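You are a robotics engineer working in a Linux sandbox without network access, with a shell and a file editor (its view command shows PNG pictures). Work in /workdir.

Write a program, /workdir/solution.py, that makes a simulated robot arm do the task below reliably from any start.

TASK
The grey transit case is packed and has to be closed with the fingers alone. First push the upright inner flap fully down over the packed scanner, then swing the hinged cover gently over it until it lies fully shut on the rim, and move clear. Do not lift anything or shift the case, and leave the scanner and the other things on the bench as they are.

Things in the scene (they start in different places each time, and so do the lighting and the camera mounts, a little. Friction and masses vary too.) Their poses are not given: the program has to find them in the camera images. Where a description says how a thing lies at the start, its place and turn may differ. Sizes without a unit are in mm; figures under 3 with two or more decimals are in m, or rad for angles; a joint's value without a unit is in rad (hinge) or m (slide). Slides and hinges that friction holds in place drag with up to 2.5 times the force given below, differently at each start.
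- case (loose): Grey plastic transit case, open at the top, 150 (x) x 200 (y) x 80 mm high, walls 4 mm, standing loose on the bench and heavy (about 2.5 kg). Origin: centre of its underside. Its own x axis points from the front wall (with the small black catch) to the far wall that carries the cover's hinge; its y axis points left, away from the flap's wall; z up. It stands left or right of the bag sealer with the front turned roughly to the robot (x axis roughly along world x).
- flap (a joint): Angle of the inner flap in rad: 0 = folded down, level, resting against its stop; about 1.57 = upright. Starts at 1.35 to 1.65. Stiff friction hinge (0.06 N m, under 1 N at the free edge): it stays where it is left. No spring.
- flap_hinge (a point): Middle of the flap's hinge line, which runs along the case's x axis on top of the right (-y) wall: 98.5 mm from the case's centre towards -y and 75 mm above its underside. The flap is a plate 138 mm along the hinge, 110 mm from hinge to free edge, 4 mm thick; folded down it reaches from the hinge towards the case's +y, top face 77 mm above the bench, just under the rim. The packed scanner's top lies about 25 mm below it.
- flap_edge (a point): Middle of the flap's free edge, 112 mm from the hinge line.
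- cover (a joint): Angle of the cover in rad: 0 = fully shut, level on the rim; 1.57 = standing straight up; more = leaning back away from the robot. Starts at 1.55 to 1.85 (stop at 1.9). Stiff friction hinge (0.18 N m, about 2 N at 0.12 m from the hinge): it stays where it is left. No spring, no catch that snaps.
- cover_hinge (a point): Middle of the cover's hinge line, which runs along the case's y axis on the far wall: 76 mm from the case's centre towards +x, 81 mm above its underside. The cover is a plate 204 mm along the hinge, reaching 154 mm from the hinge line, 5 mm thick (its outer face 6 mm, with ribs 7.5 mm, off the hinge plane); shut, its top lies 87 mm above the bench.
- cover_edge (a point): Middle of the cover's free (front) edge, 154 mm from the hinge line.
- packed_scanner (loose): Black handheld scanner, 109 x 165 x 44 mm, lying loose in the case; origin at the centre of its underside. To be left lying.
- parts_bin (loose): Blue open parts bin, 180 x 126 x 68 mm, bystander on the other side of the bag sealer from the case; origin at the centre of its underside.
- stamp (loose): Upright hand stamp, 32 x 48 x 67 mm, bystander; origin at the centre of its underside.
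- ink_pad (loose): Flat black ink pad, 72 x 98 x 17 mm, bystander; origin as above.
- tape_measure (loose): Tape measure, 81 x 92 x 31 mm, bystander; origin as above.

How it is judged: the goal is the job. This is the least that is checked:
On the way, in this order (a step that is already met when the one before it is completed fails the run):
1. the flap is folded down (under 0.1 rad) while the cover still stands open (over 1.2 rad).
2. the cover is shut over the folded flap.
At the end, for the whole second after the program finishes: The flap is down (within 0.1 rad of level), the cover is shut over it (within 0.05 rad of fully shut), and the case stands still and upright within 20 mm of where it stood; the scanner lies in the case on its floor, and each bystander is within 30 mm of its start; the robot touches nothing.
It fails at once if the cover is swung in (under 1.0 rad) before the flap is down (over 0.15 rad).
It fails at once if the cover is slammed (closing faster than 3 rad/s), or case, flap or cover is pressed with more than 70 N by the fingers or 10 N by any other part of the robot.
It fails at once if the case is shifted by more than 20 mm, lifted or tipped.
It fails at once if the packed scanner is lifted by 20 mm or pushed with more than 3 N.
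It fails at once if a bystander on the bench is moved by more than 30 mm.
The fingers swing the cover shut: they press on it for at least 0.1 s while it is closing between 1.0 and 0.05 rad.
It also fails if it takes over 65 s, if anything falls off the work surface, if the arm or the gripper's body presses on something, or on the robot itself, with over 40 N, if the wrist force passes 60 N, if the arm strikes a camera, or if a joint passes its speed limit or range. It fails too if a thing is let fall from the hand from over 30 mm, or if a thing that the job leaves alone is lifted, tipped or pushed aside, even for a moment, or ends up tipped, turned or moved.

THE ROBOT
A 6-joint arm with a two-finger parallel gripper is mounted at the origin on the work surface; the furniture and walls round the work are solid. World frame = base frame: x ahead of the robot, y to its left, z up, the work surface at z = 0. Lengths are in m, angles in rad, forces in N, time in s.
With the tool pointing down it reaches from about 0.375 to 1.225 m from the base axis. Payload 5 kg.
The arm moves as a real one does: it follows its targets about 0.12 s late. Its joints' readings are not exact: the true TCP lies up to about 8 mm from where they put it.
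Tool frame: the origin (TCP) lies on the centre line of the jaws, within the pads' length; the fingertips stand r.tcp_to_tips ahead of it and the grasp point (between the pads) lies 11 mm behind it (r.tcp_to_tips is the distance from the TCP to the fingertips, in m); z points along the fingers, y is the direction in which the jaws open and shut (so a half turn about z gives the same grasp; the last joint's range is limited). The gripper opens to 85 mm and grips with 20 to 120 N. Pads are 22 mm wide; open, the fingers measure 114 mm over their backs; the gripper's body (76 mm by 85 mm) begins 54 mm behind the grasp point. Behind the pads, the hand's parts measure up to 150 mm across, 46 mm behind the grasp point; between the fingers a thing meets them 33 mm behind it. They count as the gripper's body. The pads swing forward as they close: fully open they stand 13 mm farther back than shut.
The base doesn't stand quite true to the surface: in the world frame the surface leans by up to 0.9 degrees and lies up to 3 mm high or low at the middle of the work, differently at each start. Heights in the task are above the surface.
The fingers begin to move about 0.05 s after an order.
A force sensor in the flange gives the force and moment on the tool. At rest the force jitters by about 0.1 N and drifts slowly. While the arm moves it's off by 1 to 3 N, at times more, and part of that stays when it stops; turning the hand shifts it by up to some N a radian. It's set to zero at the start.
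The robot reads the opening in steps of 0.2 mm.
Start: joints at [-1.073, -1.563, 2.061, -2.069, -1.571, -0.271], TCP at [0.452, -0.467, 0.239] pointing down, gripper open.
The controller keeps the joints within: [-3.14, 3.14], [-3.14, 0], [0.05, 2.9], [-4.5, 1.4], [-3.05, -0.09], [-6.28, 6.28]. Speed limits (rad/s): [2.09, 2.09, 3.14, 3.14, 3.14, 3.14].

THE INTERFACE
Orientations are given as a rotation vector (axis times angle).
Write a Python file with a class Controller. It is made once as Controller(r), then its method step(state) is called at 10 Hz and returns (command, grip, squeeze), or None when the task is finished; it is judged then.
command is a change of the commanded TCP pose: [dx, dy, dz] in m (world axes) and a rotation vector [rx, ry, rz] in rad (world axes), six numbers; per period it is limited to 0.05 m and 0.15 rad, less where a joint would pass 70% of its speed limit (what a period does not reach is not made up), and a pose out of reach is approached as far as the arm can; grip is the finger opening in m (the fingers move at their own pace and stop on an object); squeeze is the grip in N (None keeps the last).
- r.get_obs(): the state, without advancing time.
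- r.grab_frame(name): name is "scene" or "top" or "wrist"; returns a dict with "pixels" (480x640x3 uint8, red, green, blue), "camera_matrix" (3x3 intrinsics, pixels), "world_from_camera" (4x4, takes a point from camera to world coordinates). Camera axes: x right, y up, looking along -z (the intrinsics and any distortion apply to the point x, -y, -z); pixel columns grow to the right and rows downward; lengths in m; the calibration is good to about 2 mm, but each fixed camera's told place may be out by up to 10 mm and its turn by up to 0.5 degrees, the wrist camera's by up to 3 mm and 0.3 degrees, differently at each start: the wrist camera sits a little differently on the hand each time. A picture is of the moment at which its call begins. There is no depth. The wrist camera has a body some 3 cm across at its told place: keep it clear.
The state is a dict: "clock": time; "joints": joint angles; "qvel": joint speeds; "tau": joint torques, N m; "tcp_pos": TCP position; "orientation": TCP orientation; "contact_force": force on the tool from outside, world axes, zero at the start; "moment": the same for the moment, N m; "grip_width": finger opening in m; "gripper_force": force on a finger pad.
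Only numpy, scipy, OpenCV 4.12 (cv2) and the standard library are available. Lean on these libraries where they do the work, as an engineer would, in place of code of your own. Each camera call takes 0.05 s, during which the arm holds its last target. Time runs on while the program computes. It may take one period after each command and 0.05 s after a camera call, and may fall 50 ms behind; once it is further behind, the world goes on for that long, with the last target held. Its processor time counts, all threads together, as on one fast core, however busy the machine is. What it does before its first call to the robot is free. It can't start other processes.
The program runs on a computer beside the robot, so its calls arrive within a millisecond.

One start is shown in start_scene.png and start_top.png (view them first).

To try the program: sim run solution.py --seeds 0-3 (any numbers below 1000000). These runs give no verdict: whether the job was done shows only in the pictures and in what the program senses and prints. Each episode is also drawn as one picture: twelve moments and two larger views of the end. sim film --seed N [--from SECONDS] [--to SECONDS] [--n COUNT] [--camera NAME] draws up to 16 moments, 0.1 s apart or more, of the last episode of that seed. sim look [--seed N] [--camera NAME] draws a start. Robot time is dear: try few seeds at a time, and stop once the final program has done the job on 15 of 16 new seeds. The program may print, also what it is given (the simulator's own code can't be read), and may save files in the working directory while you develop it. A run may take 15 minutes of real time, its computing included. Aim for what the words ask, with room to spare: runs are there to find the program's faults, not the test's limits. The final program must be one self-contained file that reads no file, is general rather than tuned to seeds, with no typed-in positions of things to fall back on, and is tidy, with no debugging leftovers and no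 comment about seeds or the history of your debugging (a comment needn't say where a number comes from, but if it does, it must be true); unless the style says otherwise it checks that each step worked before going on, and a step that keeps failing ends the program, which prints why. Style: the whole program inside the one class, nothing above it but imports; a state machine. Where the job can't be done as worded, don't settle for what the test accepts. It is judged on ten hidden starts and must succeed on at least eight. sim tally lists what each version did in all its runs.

View /workdir/start_scene.png

View /workdir/start_top.png

```bash
cd /workdir; ls -la; sim --help; sim run --help; sim look --help; sim film --help; nproc; python3 -c "import cv2, scipy; print(cv2.__version__, scipy.__version__)"
```

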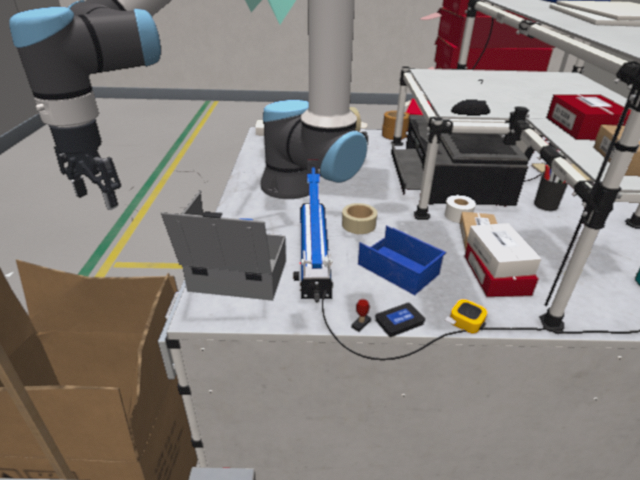

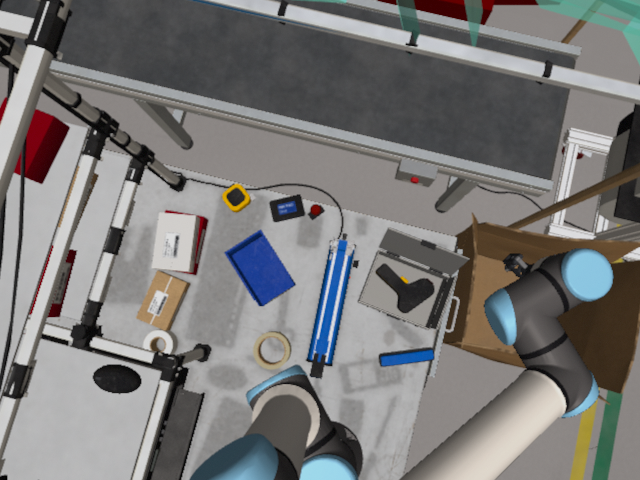

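```text
total 840
drwxr-xr-x  3 agent agent   4096 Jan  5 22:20 .
drwxr-xr-x 23 root  root    4096 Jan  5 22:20 ..
drwxr-xr-x  2 agent agent   4096 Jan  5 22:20 pics
-rw-r--r--  1 agent agent 410003 Jan  1  1970 start_scene.png
-rw-r--r--  1 agent agent 430234 Jan  1  1970 start_top.png
usage: sim [-h] {run,look,film,tally} ...

positional arguments:
  {run,look,film,tally}

options:
  -h, --help            show this help message and exit
usage: sim run [-h] [--seeds SEEDS] [--film] program

positional arguments:
  program

options:
  -h, --help     show this help message and exit
  --seeds SEEDS
  --film
usage: sim look [-h] [--seed SEED] [--camera CAMERA]

options:
  -h, --help       show this help message and exit
  --seed SEED
  --camera CAMERA
usage: sim film [-h] [--seed SEED] [--from START] [--to STOP] [--n N]
                [--camera CAMERA]

options:
  -h, --help       show this help message and exit
  --seed SEED
  --from START
  --to STOP
  --n N
  --camera CAMERA
4
4.12.0 1.16.1
```

```bash
cd /workdir; for s in 0 1 2 3 4 5 6 7; do sim look --seed $s --camera top; sim look --seed $s --camera scene; done; sim look --seed 0 --camera wrist; ls pics
```

```text
picture: /workdir/pics/look_1.png
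picture: /workdir/pics/look_2.png
picture: /workdir/pics/look_3.png
picture: /workdir/pics/look_4.png
picture: /workdir/pics/look_5.png
picture: /workdir/pics/look_6.png
picture: /workdir/pics/look_7.png
picture: /workdir/pics/look_8.png
picture: /workdir/pics/look_9.png
picture: /workdir/pics/look_10.png
picture: /workdir/pics/look_11.png
picture: /workdir/pics/look_12.png
picture: /workdir/pics/look_13.png
picture: /workdir/pics/look_14.png
picture: /workdir/pics/look_15.png
picture: /workdir/pics/look_16.png
picture: /workdir/pics/look_17.png
look_1.png
look_10.png
look_11.png
look_12.png
look_13.png
look_14.png
look_15.png
look_16.png
look_17.png
look_2.png
look_3.png
look_4.png
look_5.png
look_6.png
look_7.png
look_8.png
look_9.png
```

```bash
cd /workdir; python3 -c "
import cv2,numpy as np
t=[cv2.imread(f'pics/look_{2*i+1}.png') for i in range(8)];s=[cv2.imread(f'pics/look_{2*i+2}.png') for i in range(8)]
print(t[0].shape)
t=[cv2.resize(a[140:420,130:530],None,fx=1.25,fy=1.25) for a in t]
s=[a[100:380,100:600] for a in s]
cv2.imwrite('m.png',np.vstack([np.hstack(t[:4]),np.hstack(s[:4]),np.hstack(t[4:]),np.hstack(s[4:])]))"
```

View /workdir/m.png

View /workdir/pics/look_17.png

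```text
(480, 640, 3)
```

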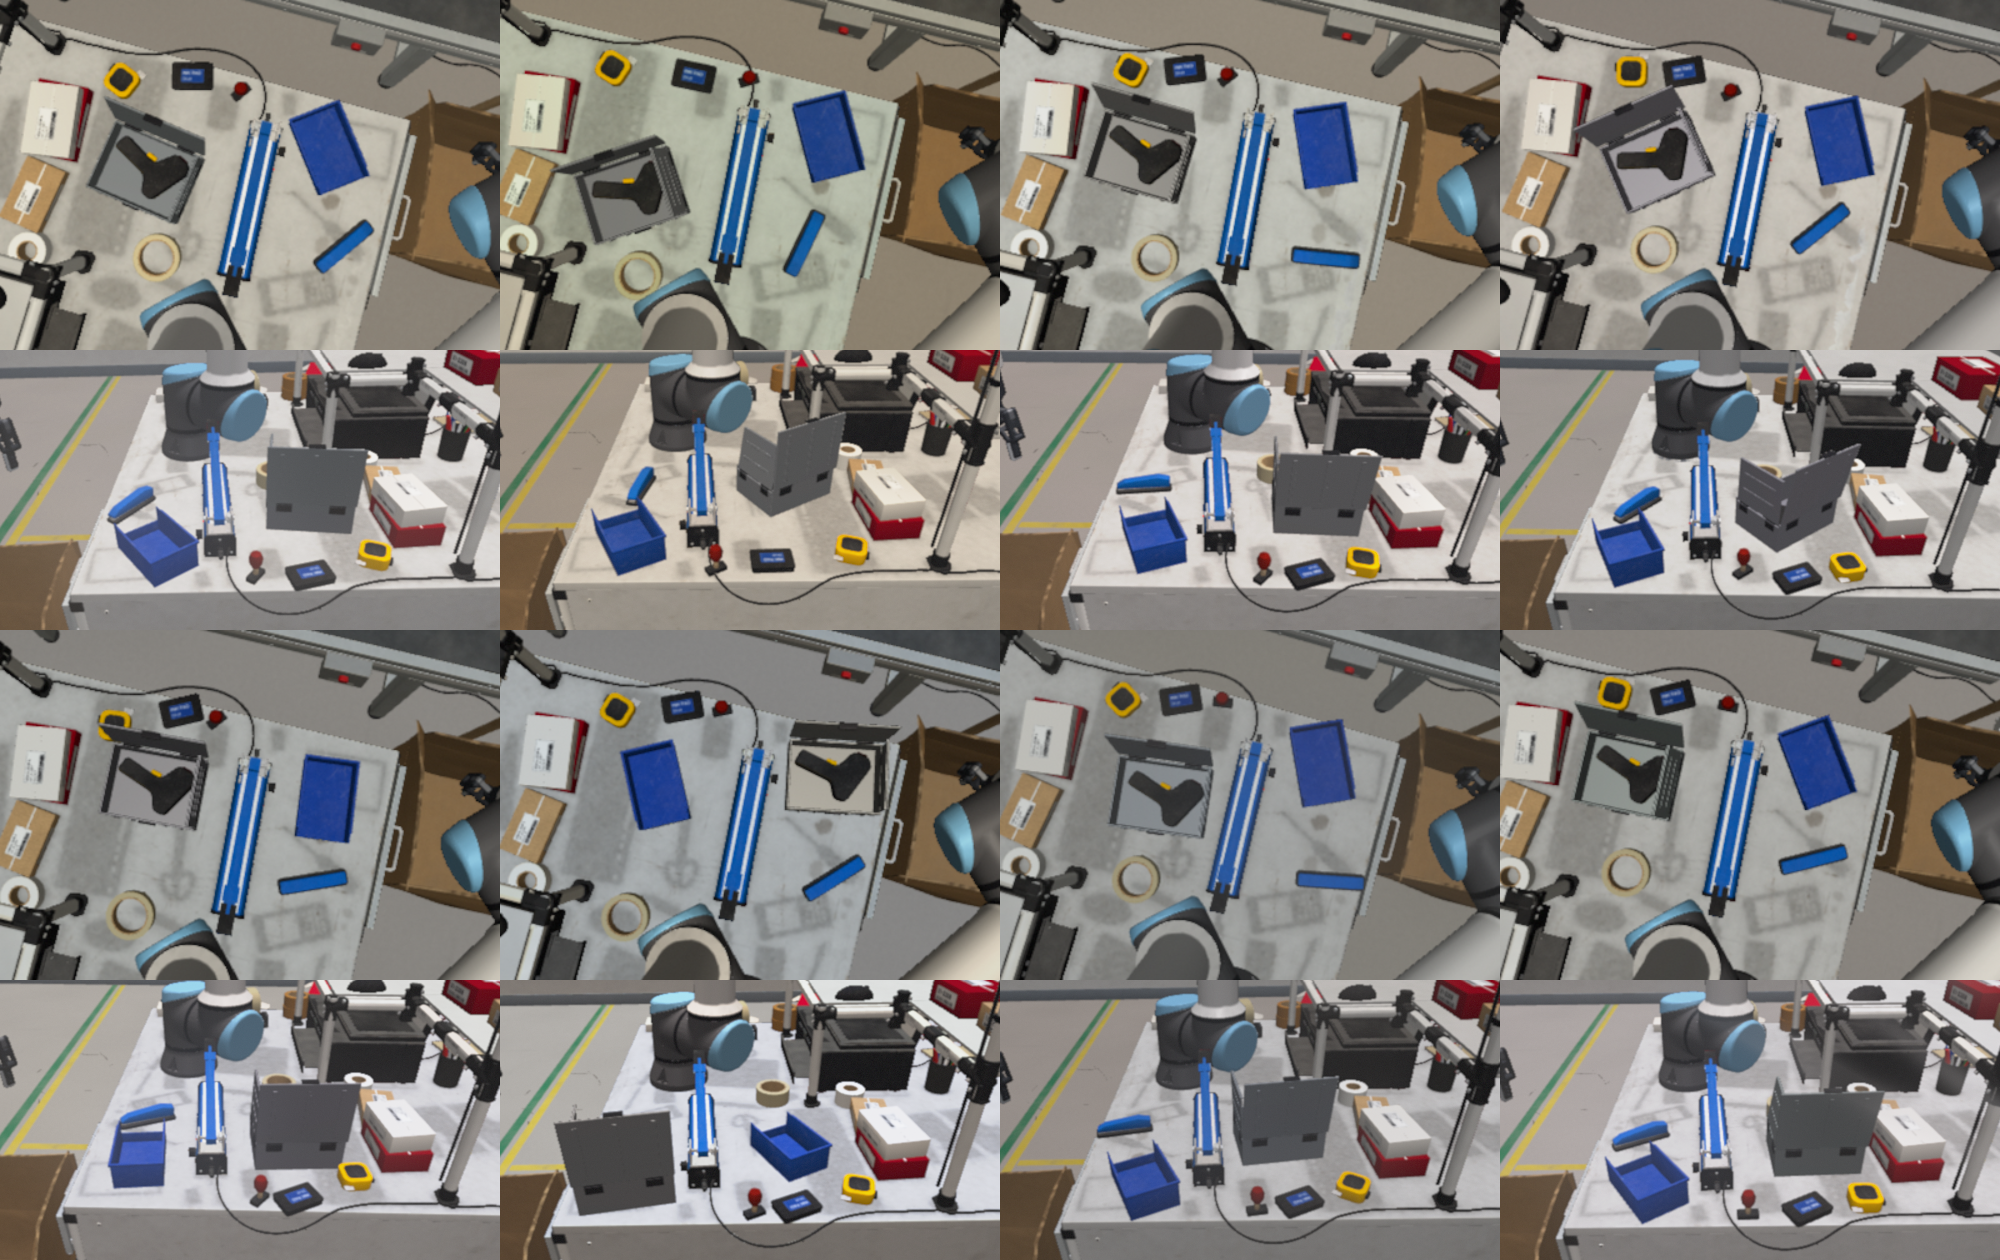

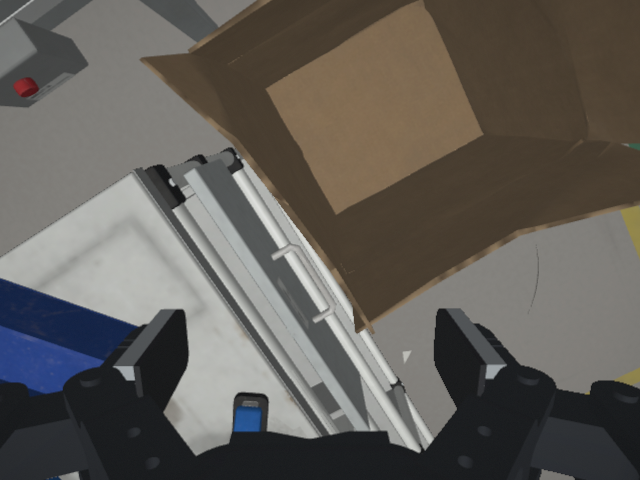

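```bash
cd /workdir; mkdir -p data; cat > probe.py <<'E'
import numpy as np, pickle, time
class Controller:
    def __init__(s,r):
        s.r=r
    def step(s,st):
        r=s.r
        d={n:r.grab_frame(n) for n in("top","scene","wrist")}
        d['st']=st
        k="%08x"%(int(d['top']['pixels'].astype(np.int64).sum()))
        pickle.dump(d,open(f'/workdir/data/p_{k}.pkl','wb'))
        print("KEY",k,r.tcp_to_tips,[a for a in dir(r) if a[0]!='_'])
        return None
E
time sim run probe.py --seeds 0-11 | tee probe.log; ls data; python3 -c "
import pickle,glob,numpy as np
np.set_printoptions(precision=4,suppress=True)
d=pickle.load(open(glob.glob('data/p_*')[0],'rb'))
print(d['st'])
for n in('top','scene','wrist'): print(n,{k:v for k,v in d[n].items() if k!='pixels'})"
```

```text
seed 0: ran (1.45 s)
  peaks (forces smoothed over 0.04 s; joint_speed as a share of its limit): {'wrist_N': 0.03, 'joint_speed': 0.0}
  printed:
    KEY 0690da92 0.008 ['Unreachable', 'get_obs', 'grab_frame', 'tcp_to_tips']
seed 1: ran (1.45 s)
  peaks (forces smoothed over 0.04 s; joint_speed as a share of its limit): {'wrist_N': 0.03, 'joint_speed': 0.0}
  printed:
    KEY 06465b01 0.008 ['Unreachable', 'get_obs', 'grab_frame', 'tcp_to_tips']
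seed 2: ran (1.45 s)
  peaks (forces smoothed over 0.04 s; joint_speed as a share of its limit): {'wrist_N': 0.03, 'joint_speed': 0.0}
  printed:
    KEY 069e9957 0.008 ['Unreachable', 'get_obs', 'grab_frame', 'tcp_to_tips']
seed 3: ran (1.45 s)
  peaks (forces smoothed over 0.04 s; joint_speed as a share of its limit): {'wrist_N': 0.02, 'joint_speed': 0.0}
  printed:
    KEY 066f34af 0.008 ['Unreachable', 'get_obs', 'grab_frame', 'tcp_to_tips']
seed 4: ran (1.45 s)
  peaks (forces smoothed over 0.04 s; joint_speed as a share of its limit): {'wrist_N': 0.03, 'joint_speed': 0.0}
  printed:
    KEY 063b617a 0.008 ['Unreachable', 'get_obs', 'grab_frame', 'tcp_to_tips']
seed 5: ran (1.45 s)
  peaks (forces smoothed over 0.04 s; joint_speed as a share of its limit): {'wrist_N': 0.03, 'joint_speed': 0.0}
  printed:
    KEY 064c6ebb 0.008 ['Unreachable', 'get_obs', 'grab_frame', 'tcp_to_tips']
seed 6: ran (1.45 s)
  peaks (forces smoothed over 0.04 s; joint_speed as a share of its limit): {'wrist_N': 0.02, 'joint_speed': 0.0}
  printed:
    KEY 06103230 0.008 ['Unreachable', 'get_obs', 'grab_frame', 'tcp_to_tips']
seed 7: ran (1.45 s)
  peaks (forces smoothed over 0.04 s; joint_speed as a share of its limit): {'wrist_N': 0.03, 'joint_speed': 0.0}
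  printed:
    KEY 0647b37e 0.008 ['Unreachable', 'get_obs', 'grab_frame', 'tcp_to_tips']
seed 8: ran (1.45 s)
  peaks (forces smoothed over 0.04 s; joint_speed as a share of its limit): {'wrist_N': 0.04, 'joint_speed': 0.0}
  printed:
    KEY 064af860 0.008 ['Unreachable', 'get_obs', 'grab_frame', 'tcp_to_tips']
seed 9: ran (1.45 s)
  peaks (forces smoothed over 0.04 s; joint_speed as a share of its limit): {'wrist_N': 0.03, 'joint_speed': 0.0}
  printed:
    KEY 064341c8 0.008 ['Unreachable', 'get_obs', 'grab_frame', 'tcp_to_tips']
seed 10: ran (1.45 s)
  peaks (forces smoothed over 0.04 s; joint_speed as a share of its limit): {'wrist_N': 0.04, 'joint_speed': 0.0}
  printed:
    KEY 06ed7fa6 0.008 ['Unreachable', 'get_obs', 'grab_frame', 'tcp_to_tips']
seed 11: ran (1.45 s)
  peaks (forces smoothed over 0.04 s; joint_speed as a share of its limit): {'wrist_N': 0.03, 'joint_speed': 0.0}
  printed:
    KEY 064fe0e7 0.008 ['Unreachable', 'get_obs', 'grab_frame', 'tcp_to_tips']
12 run
p_06103230.pkl
p_063b617a.pkl
p_064341c8.pkl
p_06465b01.pkl
p_0647b37e.pkl
p_064af860.pkl
p_064c6ebb.pkl
p_064fe0e7.pkl
p_066f34af.pkl
p_0690da92.pkl
p_069e9957.pkl
p_06ed7fa6.pkl
{'clock': 0.0, 'joints': array([-1.073 , -1.5633,  2.0612, -2.0688, -1.5708, -0.271 ]), 'qvel': array([-0.0018,  0.0018, -0.0002,  0.0022, -0.0018, -0.0018]), 'tau': array([ -0.5191, -42.484 , -41.2105,  -4.0841,  -0.0072,  -0.0067]), 'tcp_pos': array([ 0.4519, -0.4672,  0.2393]), 'orientation': array([ 2.8923, -1.2263,  0.0001]), 'contact_force': array([0., 0., 0.]), 'moment': array([-0.0063,  0.001 ,  0.0048]), 'gripper_force': 0.0, 'grip_width': 0.08541}
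top {'camera_matrix': array([[531.8021,   0.    , 326.0687],
       [  0.    , 531.8021, 234.8548],
       [  0.    ,   0.    ,   1.    ]]), 'world_from_camera': array([[-0.0122,  0.9926, -0.1208,  0.3897],
       [-0.9999, -0.0129, -0.0047, -0.0292],
       [-0.0062,  0.1207,  0.9927,  1.4751],
       [ 0.    ,  0.    ,  0.    ,  1.    ]])}
scene {'camera_matrix': array([[446.3558,   0.    , 322.1038],
       [  0.    , 446.3558, 243.7207],
       [  0.    ,   0.    ,   1.    ]]), 'world_from_camera': array([[ 0.2567, -0.53  ,  0.8082,  1.304 ],
       [ 0.9662,  0.1194, -0.2286, -0.224 ],
       [ 0.0246,  0.8396,  0.5427,  0.6582],
       [ 0.    ,  0.    ,  0.    ,  1.    ]])}
wrist {'camera_matrix': array([[411.3203,   0.    , 314.1886],
       [  0.    , 411.3203, 239.8075],
       [  0.    ,   0.    ,   1.    ]]), 'world_from_camera': array([[-0.7187,  0.6706,  0.184 ,  0.4969],
       [-0.6954, -0.6933, -0.1891, -0.5167],
       [ 0.0007, -0.2638,  0.9646,  0.3751],
       [ 0.    ,  0.    ,  0.    ,  1.    ]])}

real	0m10.627s
user	0m0.030s
sys	0m0.000s
```

```bash
cd /workdir; i=0; for k in $(grep KEY probe.log | awk '{print $2}'); do mv data/p_$k.pkl data/s$i.pkl; i=$((i+1)); done
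cat > rect.py <<'E'
import pickle,numpy as np,cv2
def proj(f,P):
    T=f['world_from_camera'];c=(P-T[:3,3])@T[:3,:3]*[1,-1,-1];u=c@f['camera_matrix'].T;return u[...,:2]/u[...,2:]
out=[]
for s in range(12):
    f=pickle.load(open(f'data/s{s}.pkl','rb'))['top']
    X,Y=np.meshgrid(np.arange(.8,.25,-.00125),np.arange(.35,-.45,-.00125),indexing='ij')
    u=proj(f,np.dstack([X,Y,X*0+.08])).astype('f4')
    out.append(cv2.remap(f['pixels'],u,None,cv2.INTER_CUBIC)[...,::-1])
cv2.imwrite('m.png',np.vstack([np.hstack(out[i:i+3]) for i in (0,3,6,9)]))
E
python3 rect.py
```

View /workdir/m.png

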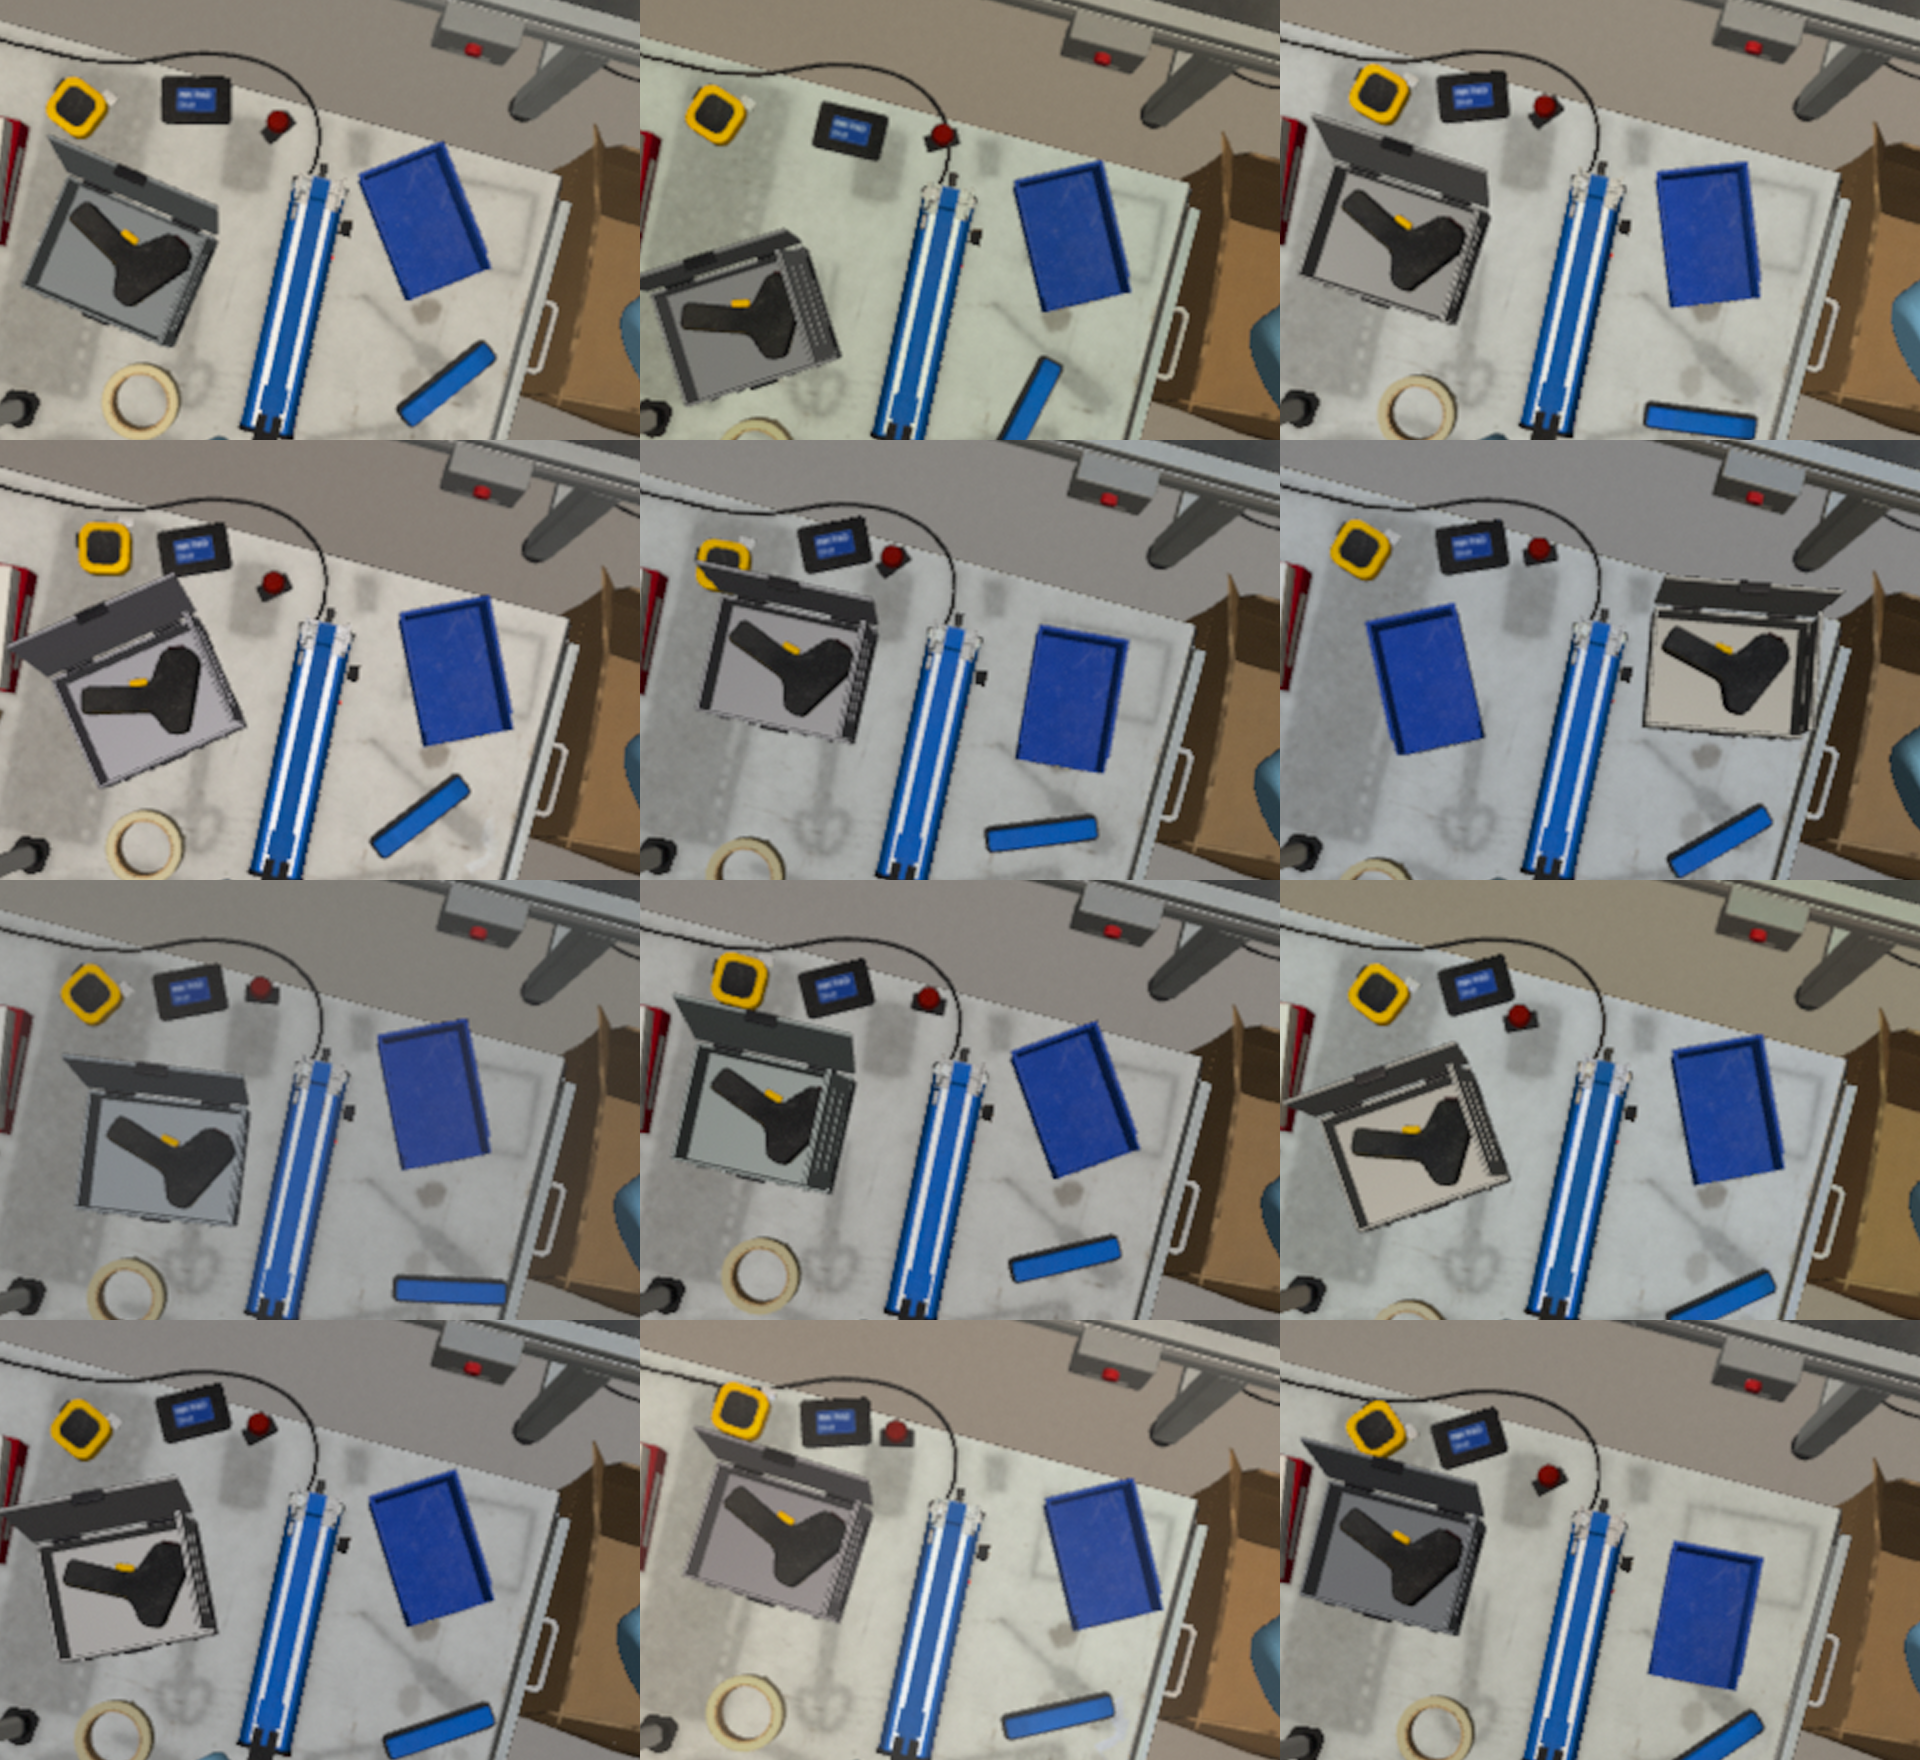

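```bash
cd /workdir; cat > coarse.py <<'E'
import pickle,numpy as np,cv2,time
from rect import proj
def find(f):
    cell=.003
    xs,ys=np.arange(.15,.9,cell),np.arange(-.6,.6,cell)
    X,Y=np.meshgrid(xs,ys)
    u=proj(f,np.dstack([X,Y,X*0+.08])).astype('f4')
    im=cv2.remap(f['pixels'],u,None,cv2.INTER_LINEAR)
    v=np.log(im.max(2).astype('f4')+10)
    gx,gy=(cv2.Sobel(v,-1,*d,scale=1/8) for d in((1,0),(0,1)))
    # scanner: black on a lighter ground
    dark=np.clip((cv2.blur(v,(81,81))-cv2.blur(v,(17,17)))/.4,0,1)
    res=[]
    for yaw in np.arange(-.8,.8,.03):
        c,s=np.cos(yaw),np.sin(yaw);R=np.array([[c,-s],[s,c]])
        sc=1
        for ax,(h,l) in enumerate(((.075,.1),(.1,.075))):
            n,t=R[:,ax],R[:,1-ax]
            gn=gx*n[0]+gy*n[1];gt=abs(gx*t[0]+gy*t[1])
            for sg in(1,-1):
                e=np.clip((abs(gn)-gt)/.06,0,1).astype('f4')
                e=cv2.dilate(e,np.ones((2,2)))
                k=np.zeros((91,91),'f4')
                a,b=(np.rint((sg*h*n+q*l*t)/cell+45).astype(int) for q in(1,-1))
                cv2.line(k,a,b,1.)
                sc=sc*(cv2.filter2D(e,-1,k/k.sum()).clip(0))
        res.append(sc**.25*dark)
    res=np.array(res);m=res.max(0)
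    out=[]
    for _ in range(2):
        j,i=np.unravel_index(m.argmax(),m.shape);out.append((xs[i],ys[j],-.8+.03*res[:,j,i].argmax(),m[j,i]));cv2.circle(m,(int(i),int(j)),25,0,-1)
    return out
if __name__=='__main__':
  T=[]
  for s in range(12):
    f=pickle.load(open(f'data/s{s}.pkl','rb'))['top'];t=time.process_time();o=find(f);print(s,np.round(o,3).tolist(),time.process_time()-t)
    x,y,a,_=o[0];c,sn=np.cos(a),np.sin(a)
    P=np.array([[x+c*p-sn*q,y+sn*p+c*q,.08] for p,q in((.075,.1),(.075,-.1),(-.075,-.1),(-.075,.1))])
    im=cv2.resize(f['pixels'][...,::-1],None,fx=2,fy=2);u=proj(f,P)*2+.5;cv2.polylines(im,[u.astype(int)],True,(0,0,255));cx,cy=u.mean(0).astype(int);T.append(im[cy-150:cy+150,cx-150:cx+150])
  cv2.imwrite('m.png',np.vstack([np.hstack(T[i:i+4]) for i in (0,4,8)]))
E
python3 coarse.py
```

View /workdir/m.png

```text
0 [[0.477, 0.201, -0.41, 0.97], [0.531, 0.255, -0.38, 0.51]] 0.7565334119999999
1 [[0.399, 0.219, 0.31, 0.962], [0.192, 0.54, -0.08, 0.601]] 0.7489409439999999
2 [[0.495, 0.207, -0.29, 0.961], [0.162, 0.111, -0.08, 0.57]] 0.7079069160000002
3 [[0.477, 0.171, 0.43, 0.961], [0.189, 0.492, -0.17, 0.557]] 0.6969348559999999
4 [[0.519, 0.168, -0.2, 0.942], [0.189, 0.546, -0.11, 0.584]] 0.7048763830000002
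5 [[0.507, -0.213, -0.08, 0.978], [0.531, -0.486, 0.07, 0.606]] 0.6896109749999999
6 [[0.45, 0.147, -0.14, 0.941], [0.186, 0.525, 0.31, 0.533]] 0.6882012020000001
7 [[0.507, 0.195, -0.23, 0.964], [0.609, 0.186, 0.01, 0.574]] 0.6959740429999997
8 [[0.462, 0.183, 0.34, 0.946], [0.858, 0.546, -0.53, 0.588]] 0.683769721
9 [[0.468, 0.195, 0.19, 0.958], [0.567, 0.219, 0.4, 0.593]] 0.678782065
10 [[0.519, 0.177, -0.29, 0.95], [0.198, 0.531, 0.31, 0.475]] 0.6814622080000001
11 [[0.501, 0.213, -0.26, 0.957], [0.606, 0.201, -0.08, 0.583]] 0.6996620069999988
```

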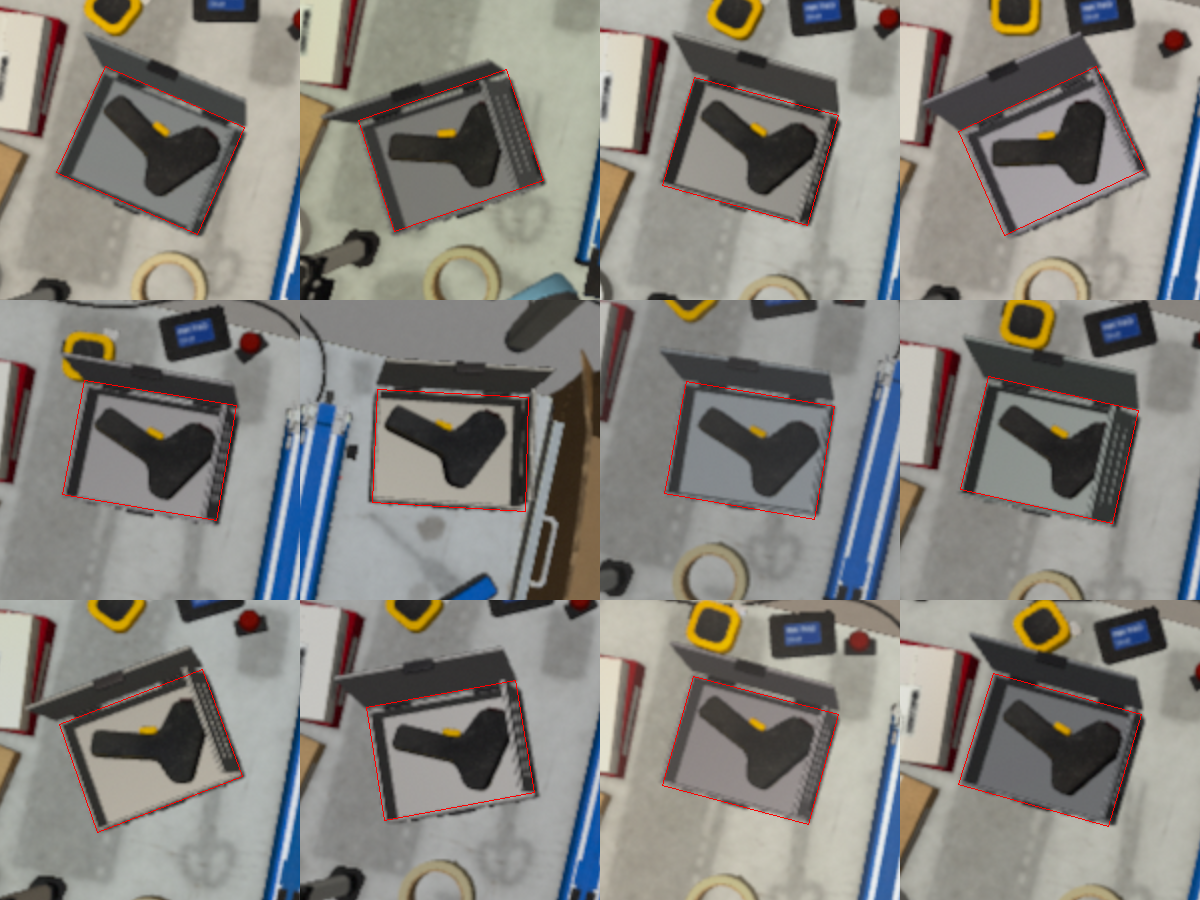

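```bash
cd /workdir; { echo "import pickle,numpy as np,cv2"; sed -n 2,3p rect.py; sed -n '/^def find/,/return out/p' coarse.py; cat <<'E'
from scipy.spatial.transform import Rotation as Rot
class Controller:
    def __init__(s,r):
        s.r=r; s.g=s.run(); s.grip=0.
    def step(s,st):
        s.st=st
        return next(s.g,None)
    def go(s,p,R,T):
        p0,R0=s.p,s.R; w=(R*R0.inv()).as_rotvec(); n=int(T*10); a=0
        for i in range(1,n+1):
            b=(1-np.cos(np.pi*i/n))/2
            yield np.r_[p-p0,w]*(b-a),s.grip,40
            a=b
        s.p,s.R=p,R
    def run(s):
        st=s.st; s.p=st['tcp_pos']; s.R=Rot.from_rotvec(st['orientation'])
        top=s.r.grab_frame('top'); x,y,a,_=find(top)[0]
        C=Rot.from_euler('z',a); R=C*Rot.from_euler('y',np.pi)
        yield from s.go(s.p+[0,0,.12],s.R,.8)
        V=[]
        for k,dy in enumerate((-.15,.02)):
            yield from s.go(np.array([x,y,0])+C.apply([.05,dy,.35]),R,3 if k==0 else 1.2)
            for i in range(5): yield np.zeros(6),s.grip,40
            V.append(s.r.grab_frame('wrist')); print(s.p-s.st['tcp_pos'],s.st['joints'],s.st['contact_force'])
        pickle.dump(dict(V=V,c=(x,y,a),st=s.st,scene=s.r.grab_frame('scene')),open('/workdir/data/w_%.3f_%.3f.pkl'%(x,y),'wb'))
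E
} > probe2.py; sim run probe2.py --seeds 1,5,6,11; python3 -c "
import pickle,glob,numpy as np,cv2
cv2.imwrite('m.png',np.vstack([np.hstack([v['pixels'][...,::-1] for v in (d:=pickle.load(open(f,'rb')))['V']+[d['scene']]]) for f in []] or [np.zeros((1,1))])) if 0 else 0" 2>/dev/null; python3 - <<'E'
import pickle,glob,numpy as np,cv2
R=[]
for f in sorted(glob.glob('data/w_*')):
    d=pickle.load(open(f,'rb'));R.append(np.hstack([v['pixels'][...,::-1] for v in d['V']+[d['scene']]]))
cv2.imwrite('m.png',np.vstack(R))
E
```

View /workdir/m.png

```text
seed 1: ran (8.39 s, 0.89 s of it while the program computed)
  peaks (forces smoothed over 0.04 s; joint_speed as a share of its limit): {'wrist_N': 1.23, 'joint_speed': 0.5}
  printed:
    [-4.81488298e-07  1.20822530e-06 -2.96123272e-06] [-0.17131159 -1.91587117  2.13820756 -1.79313209 -1.57079105  2.66028064] [-6.97838434  2.31432666  0.30781877]
    [ 5.66708436e-06 -5.41484709e-06  3.44159165e-06] [ 0.17235972 -1.90112617  2.12885302 -1.7985165  -1.57079288  3.00392949] [-6.5607334   2.65096383  0.07953765]
seed 5: ran (8.42 s, 0.92 s of it while the program computed)
  peaks (forces smoothed over 0.04 s; joint_speed as a share of its limit): {'wrist_N': 1.24, 'joint_speed': 0.44}
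  printed:
    [ 3.64030001e-06 -3.51849638e-06 -4.76243020e-06] [-0.86034691 -1.62733402  1.91329632 -1.85677837 -1.57078518  2.36125709] [ 2.77564723 -4.27324155  0.06531336]
    [ 6.06648710e-06 -1.23180803e-07  6.23007279e-07] [-0.63747377 -1.74134311  2.01289774 -1.84236521 -1.57078503  2.584139  ] [ 3.45565977 -4.67394226 -0.08338851]
seed 6: ran (8.44 s, 0.94 s of it while the program computed)
  peaks (forces smoothed over 0.04 s; joint_speed as a share of its limit): {'wrist_N': 1.24, 'joint_speed': 0.53}
  printed:
    [-3.64791854e-06 -3.36852419e-06  4.14641468e-06] [-0.38980513 -1.96102529  2.16554775 -1.77531753 -1.57080568  2.8917717 ] [-0.85591953 -7.31595076 -0.01421987]
    [-5.48190851e-06 -4.73445184e-06  2.88906403e-07] [-0.02833753 -1.86372184  2.10410163 -1.81117918 -1.57079645  3.25324311] [-0.55815569 -7.50067906 -0.18264422]
seed 11: ran (8.34 s, 0.84 s of it while the program computed)
  peaks (forces smoothed over 0.04 s; joint_speed as a share of its limit): {'wrist_N': 1.23, 'joint_speed': 0.58}
  printed:
    [1.10739521e-05 1.48883037e-06 2.36905488e-06] [-0.23790647 -1.89006797  2.1216917  -1.80245133 -1.57080181  3.16367567] [-0.1881551   3.16538649  0.26068456]
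    [ 1.27751802e-05 -4.21864913e-06  5.02308412e-07] [ 0.08082618 -1.73385187  2.0067946  -1.84376255 -1.57080943  3.4824109 ] [-0.50741021  3.23415967 -0.03189214]
seed 1 drawn, picture: /workdir/pics/film_16_1.png
seed 5 drawn, picture: /workdir/pics/film_16_5.png
seed 6 drawn, picture: /workdir/pics/film_16_6.png
seed 11 drawn, picture: /workdir/pics/film_16_11.png
4 run
```

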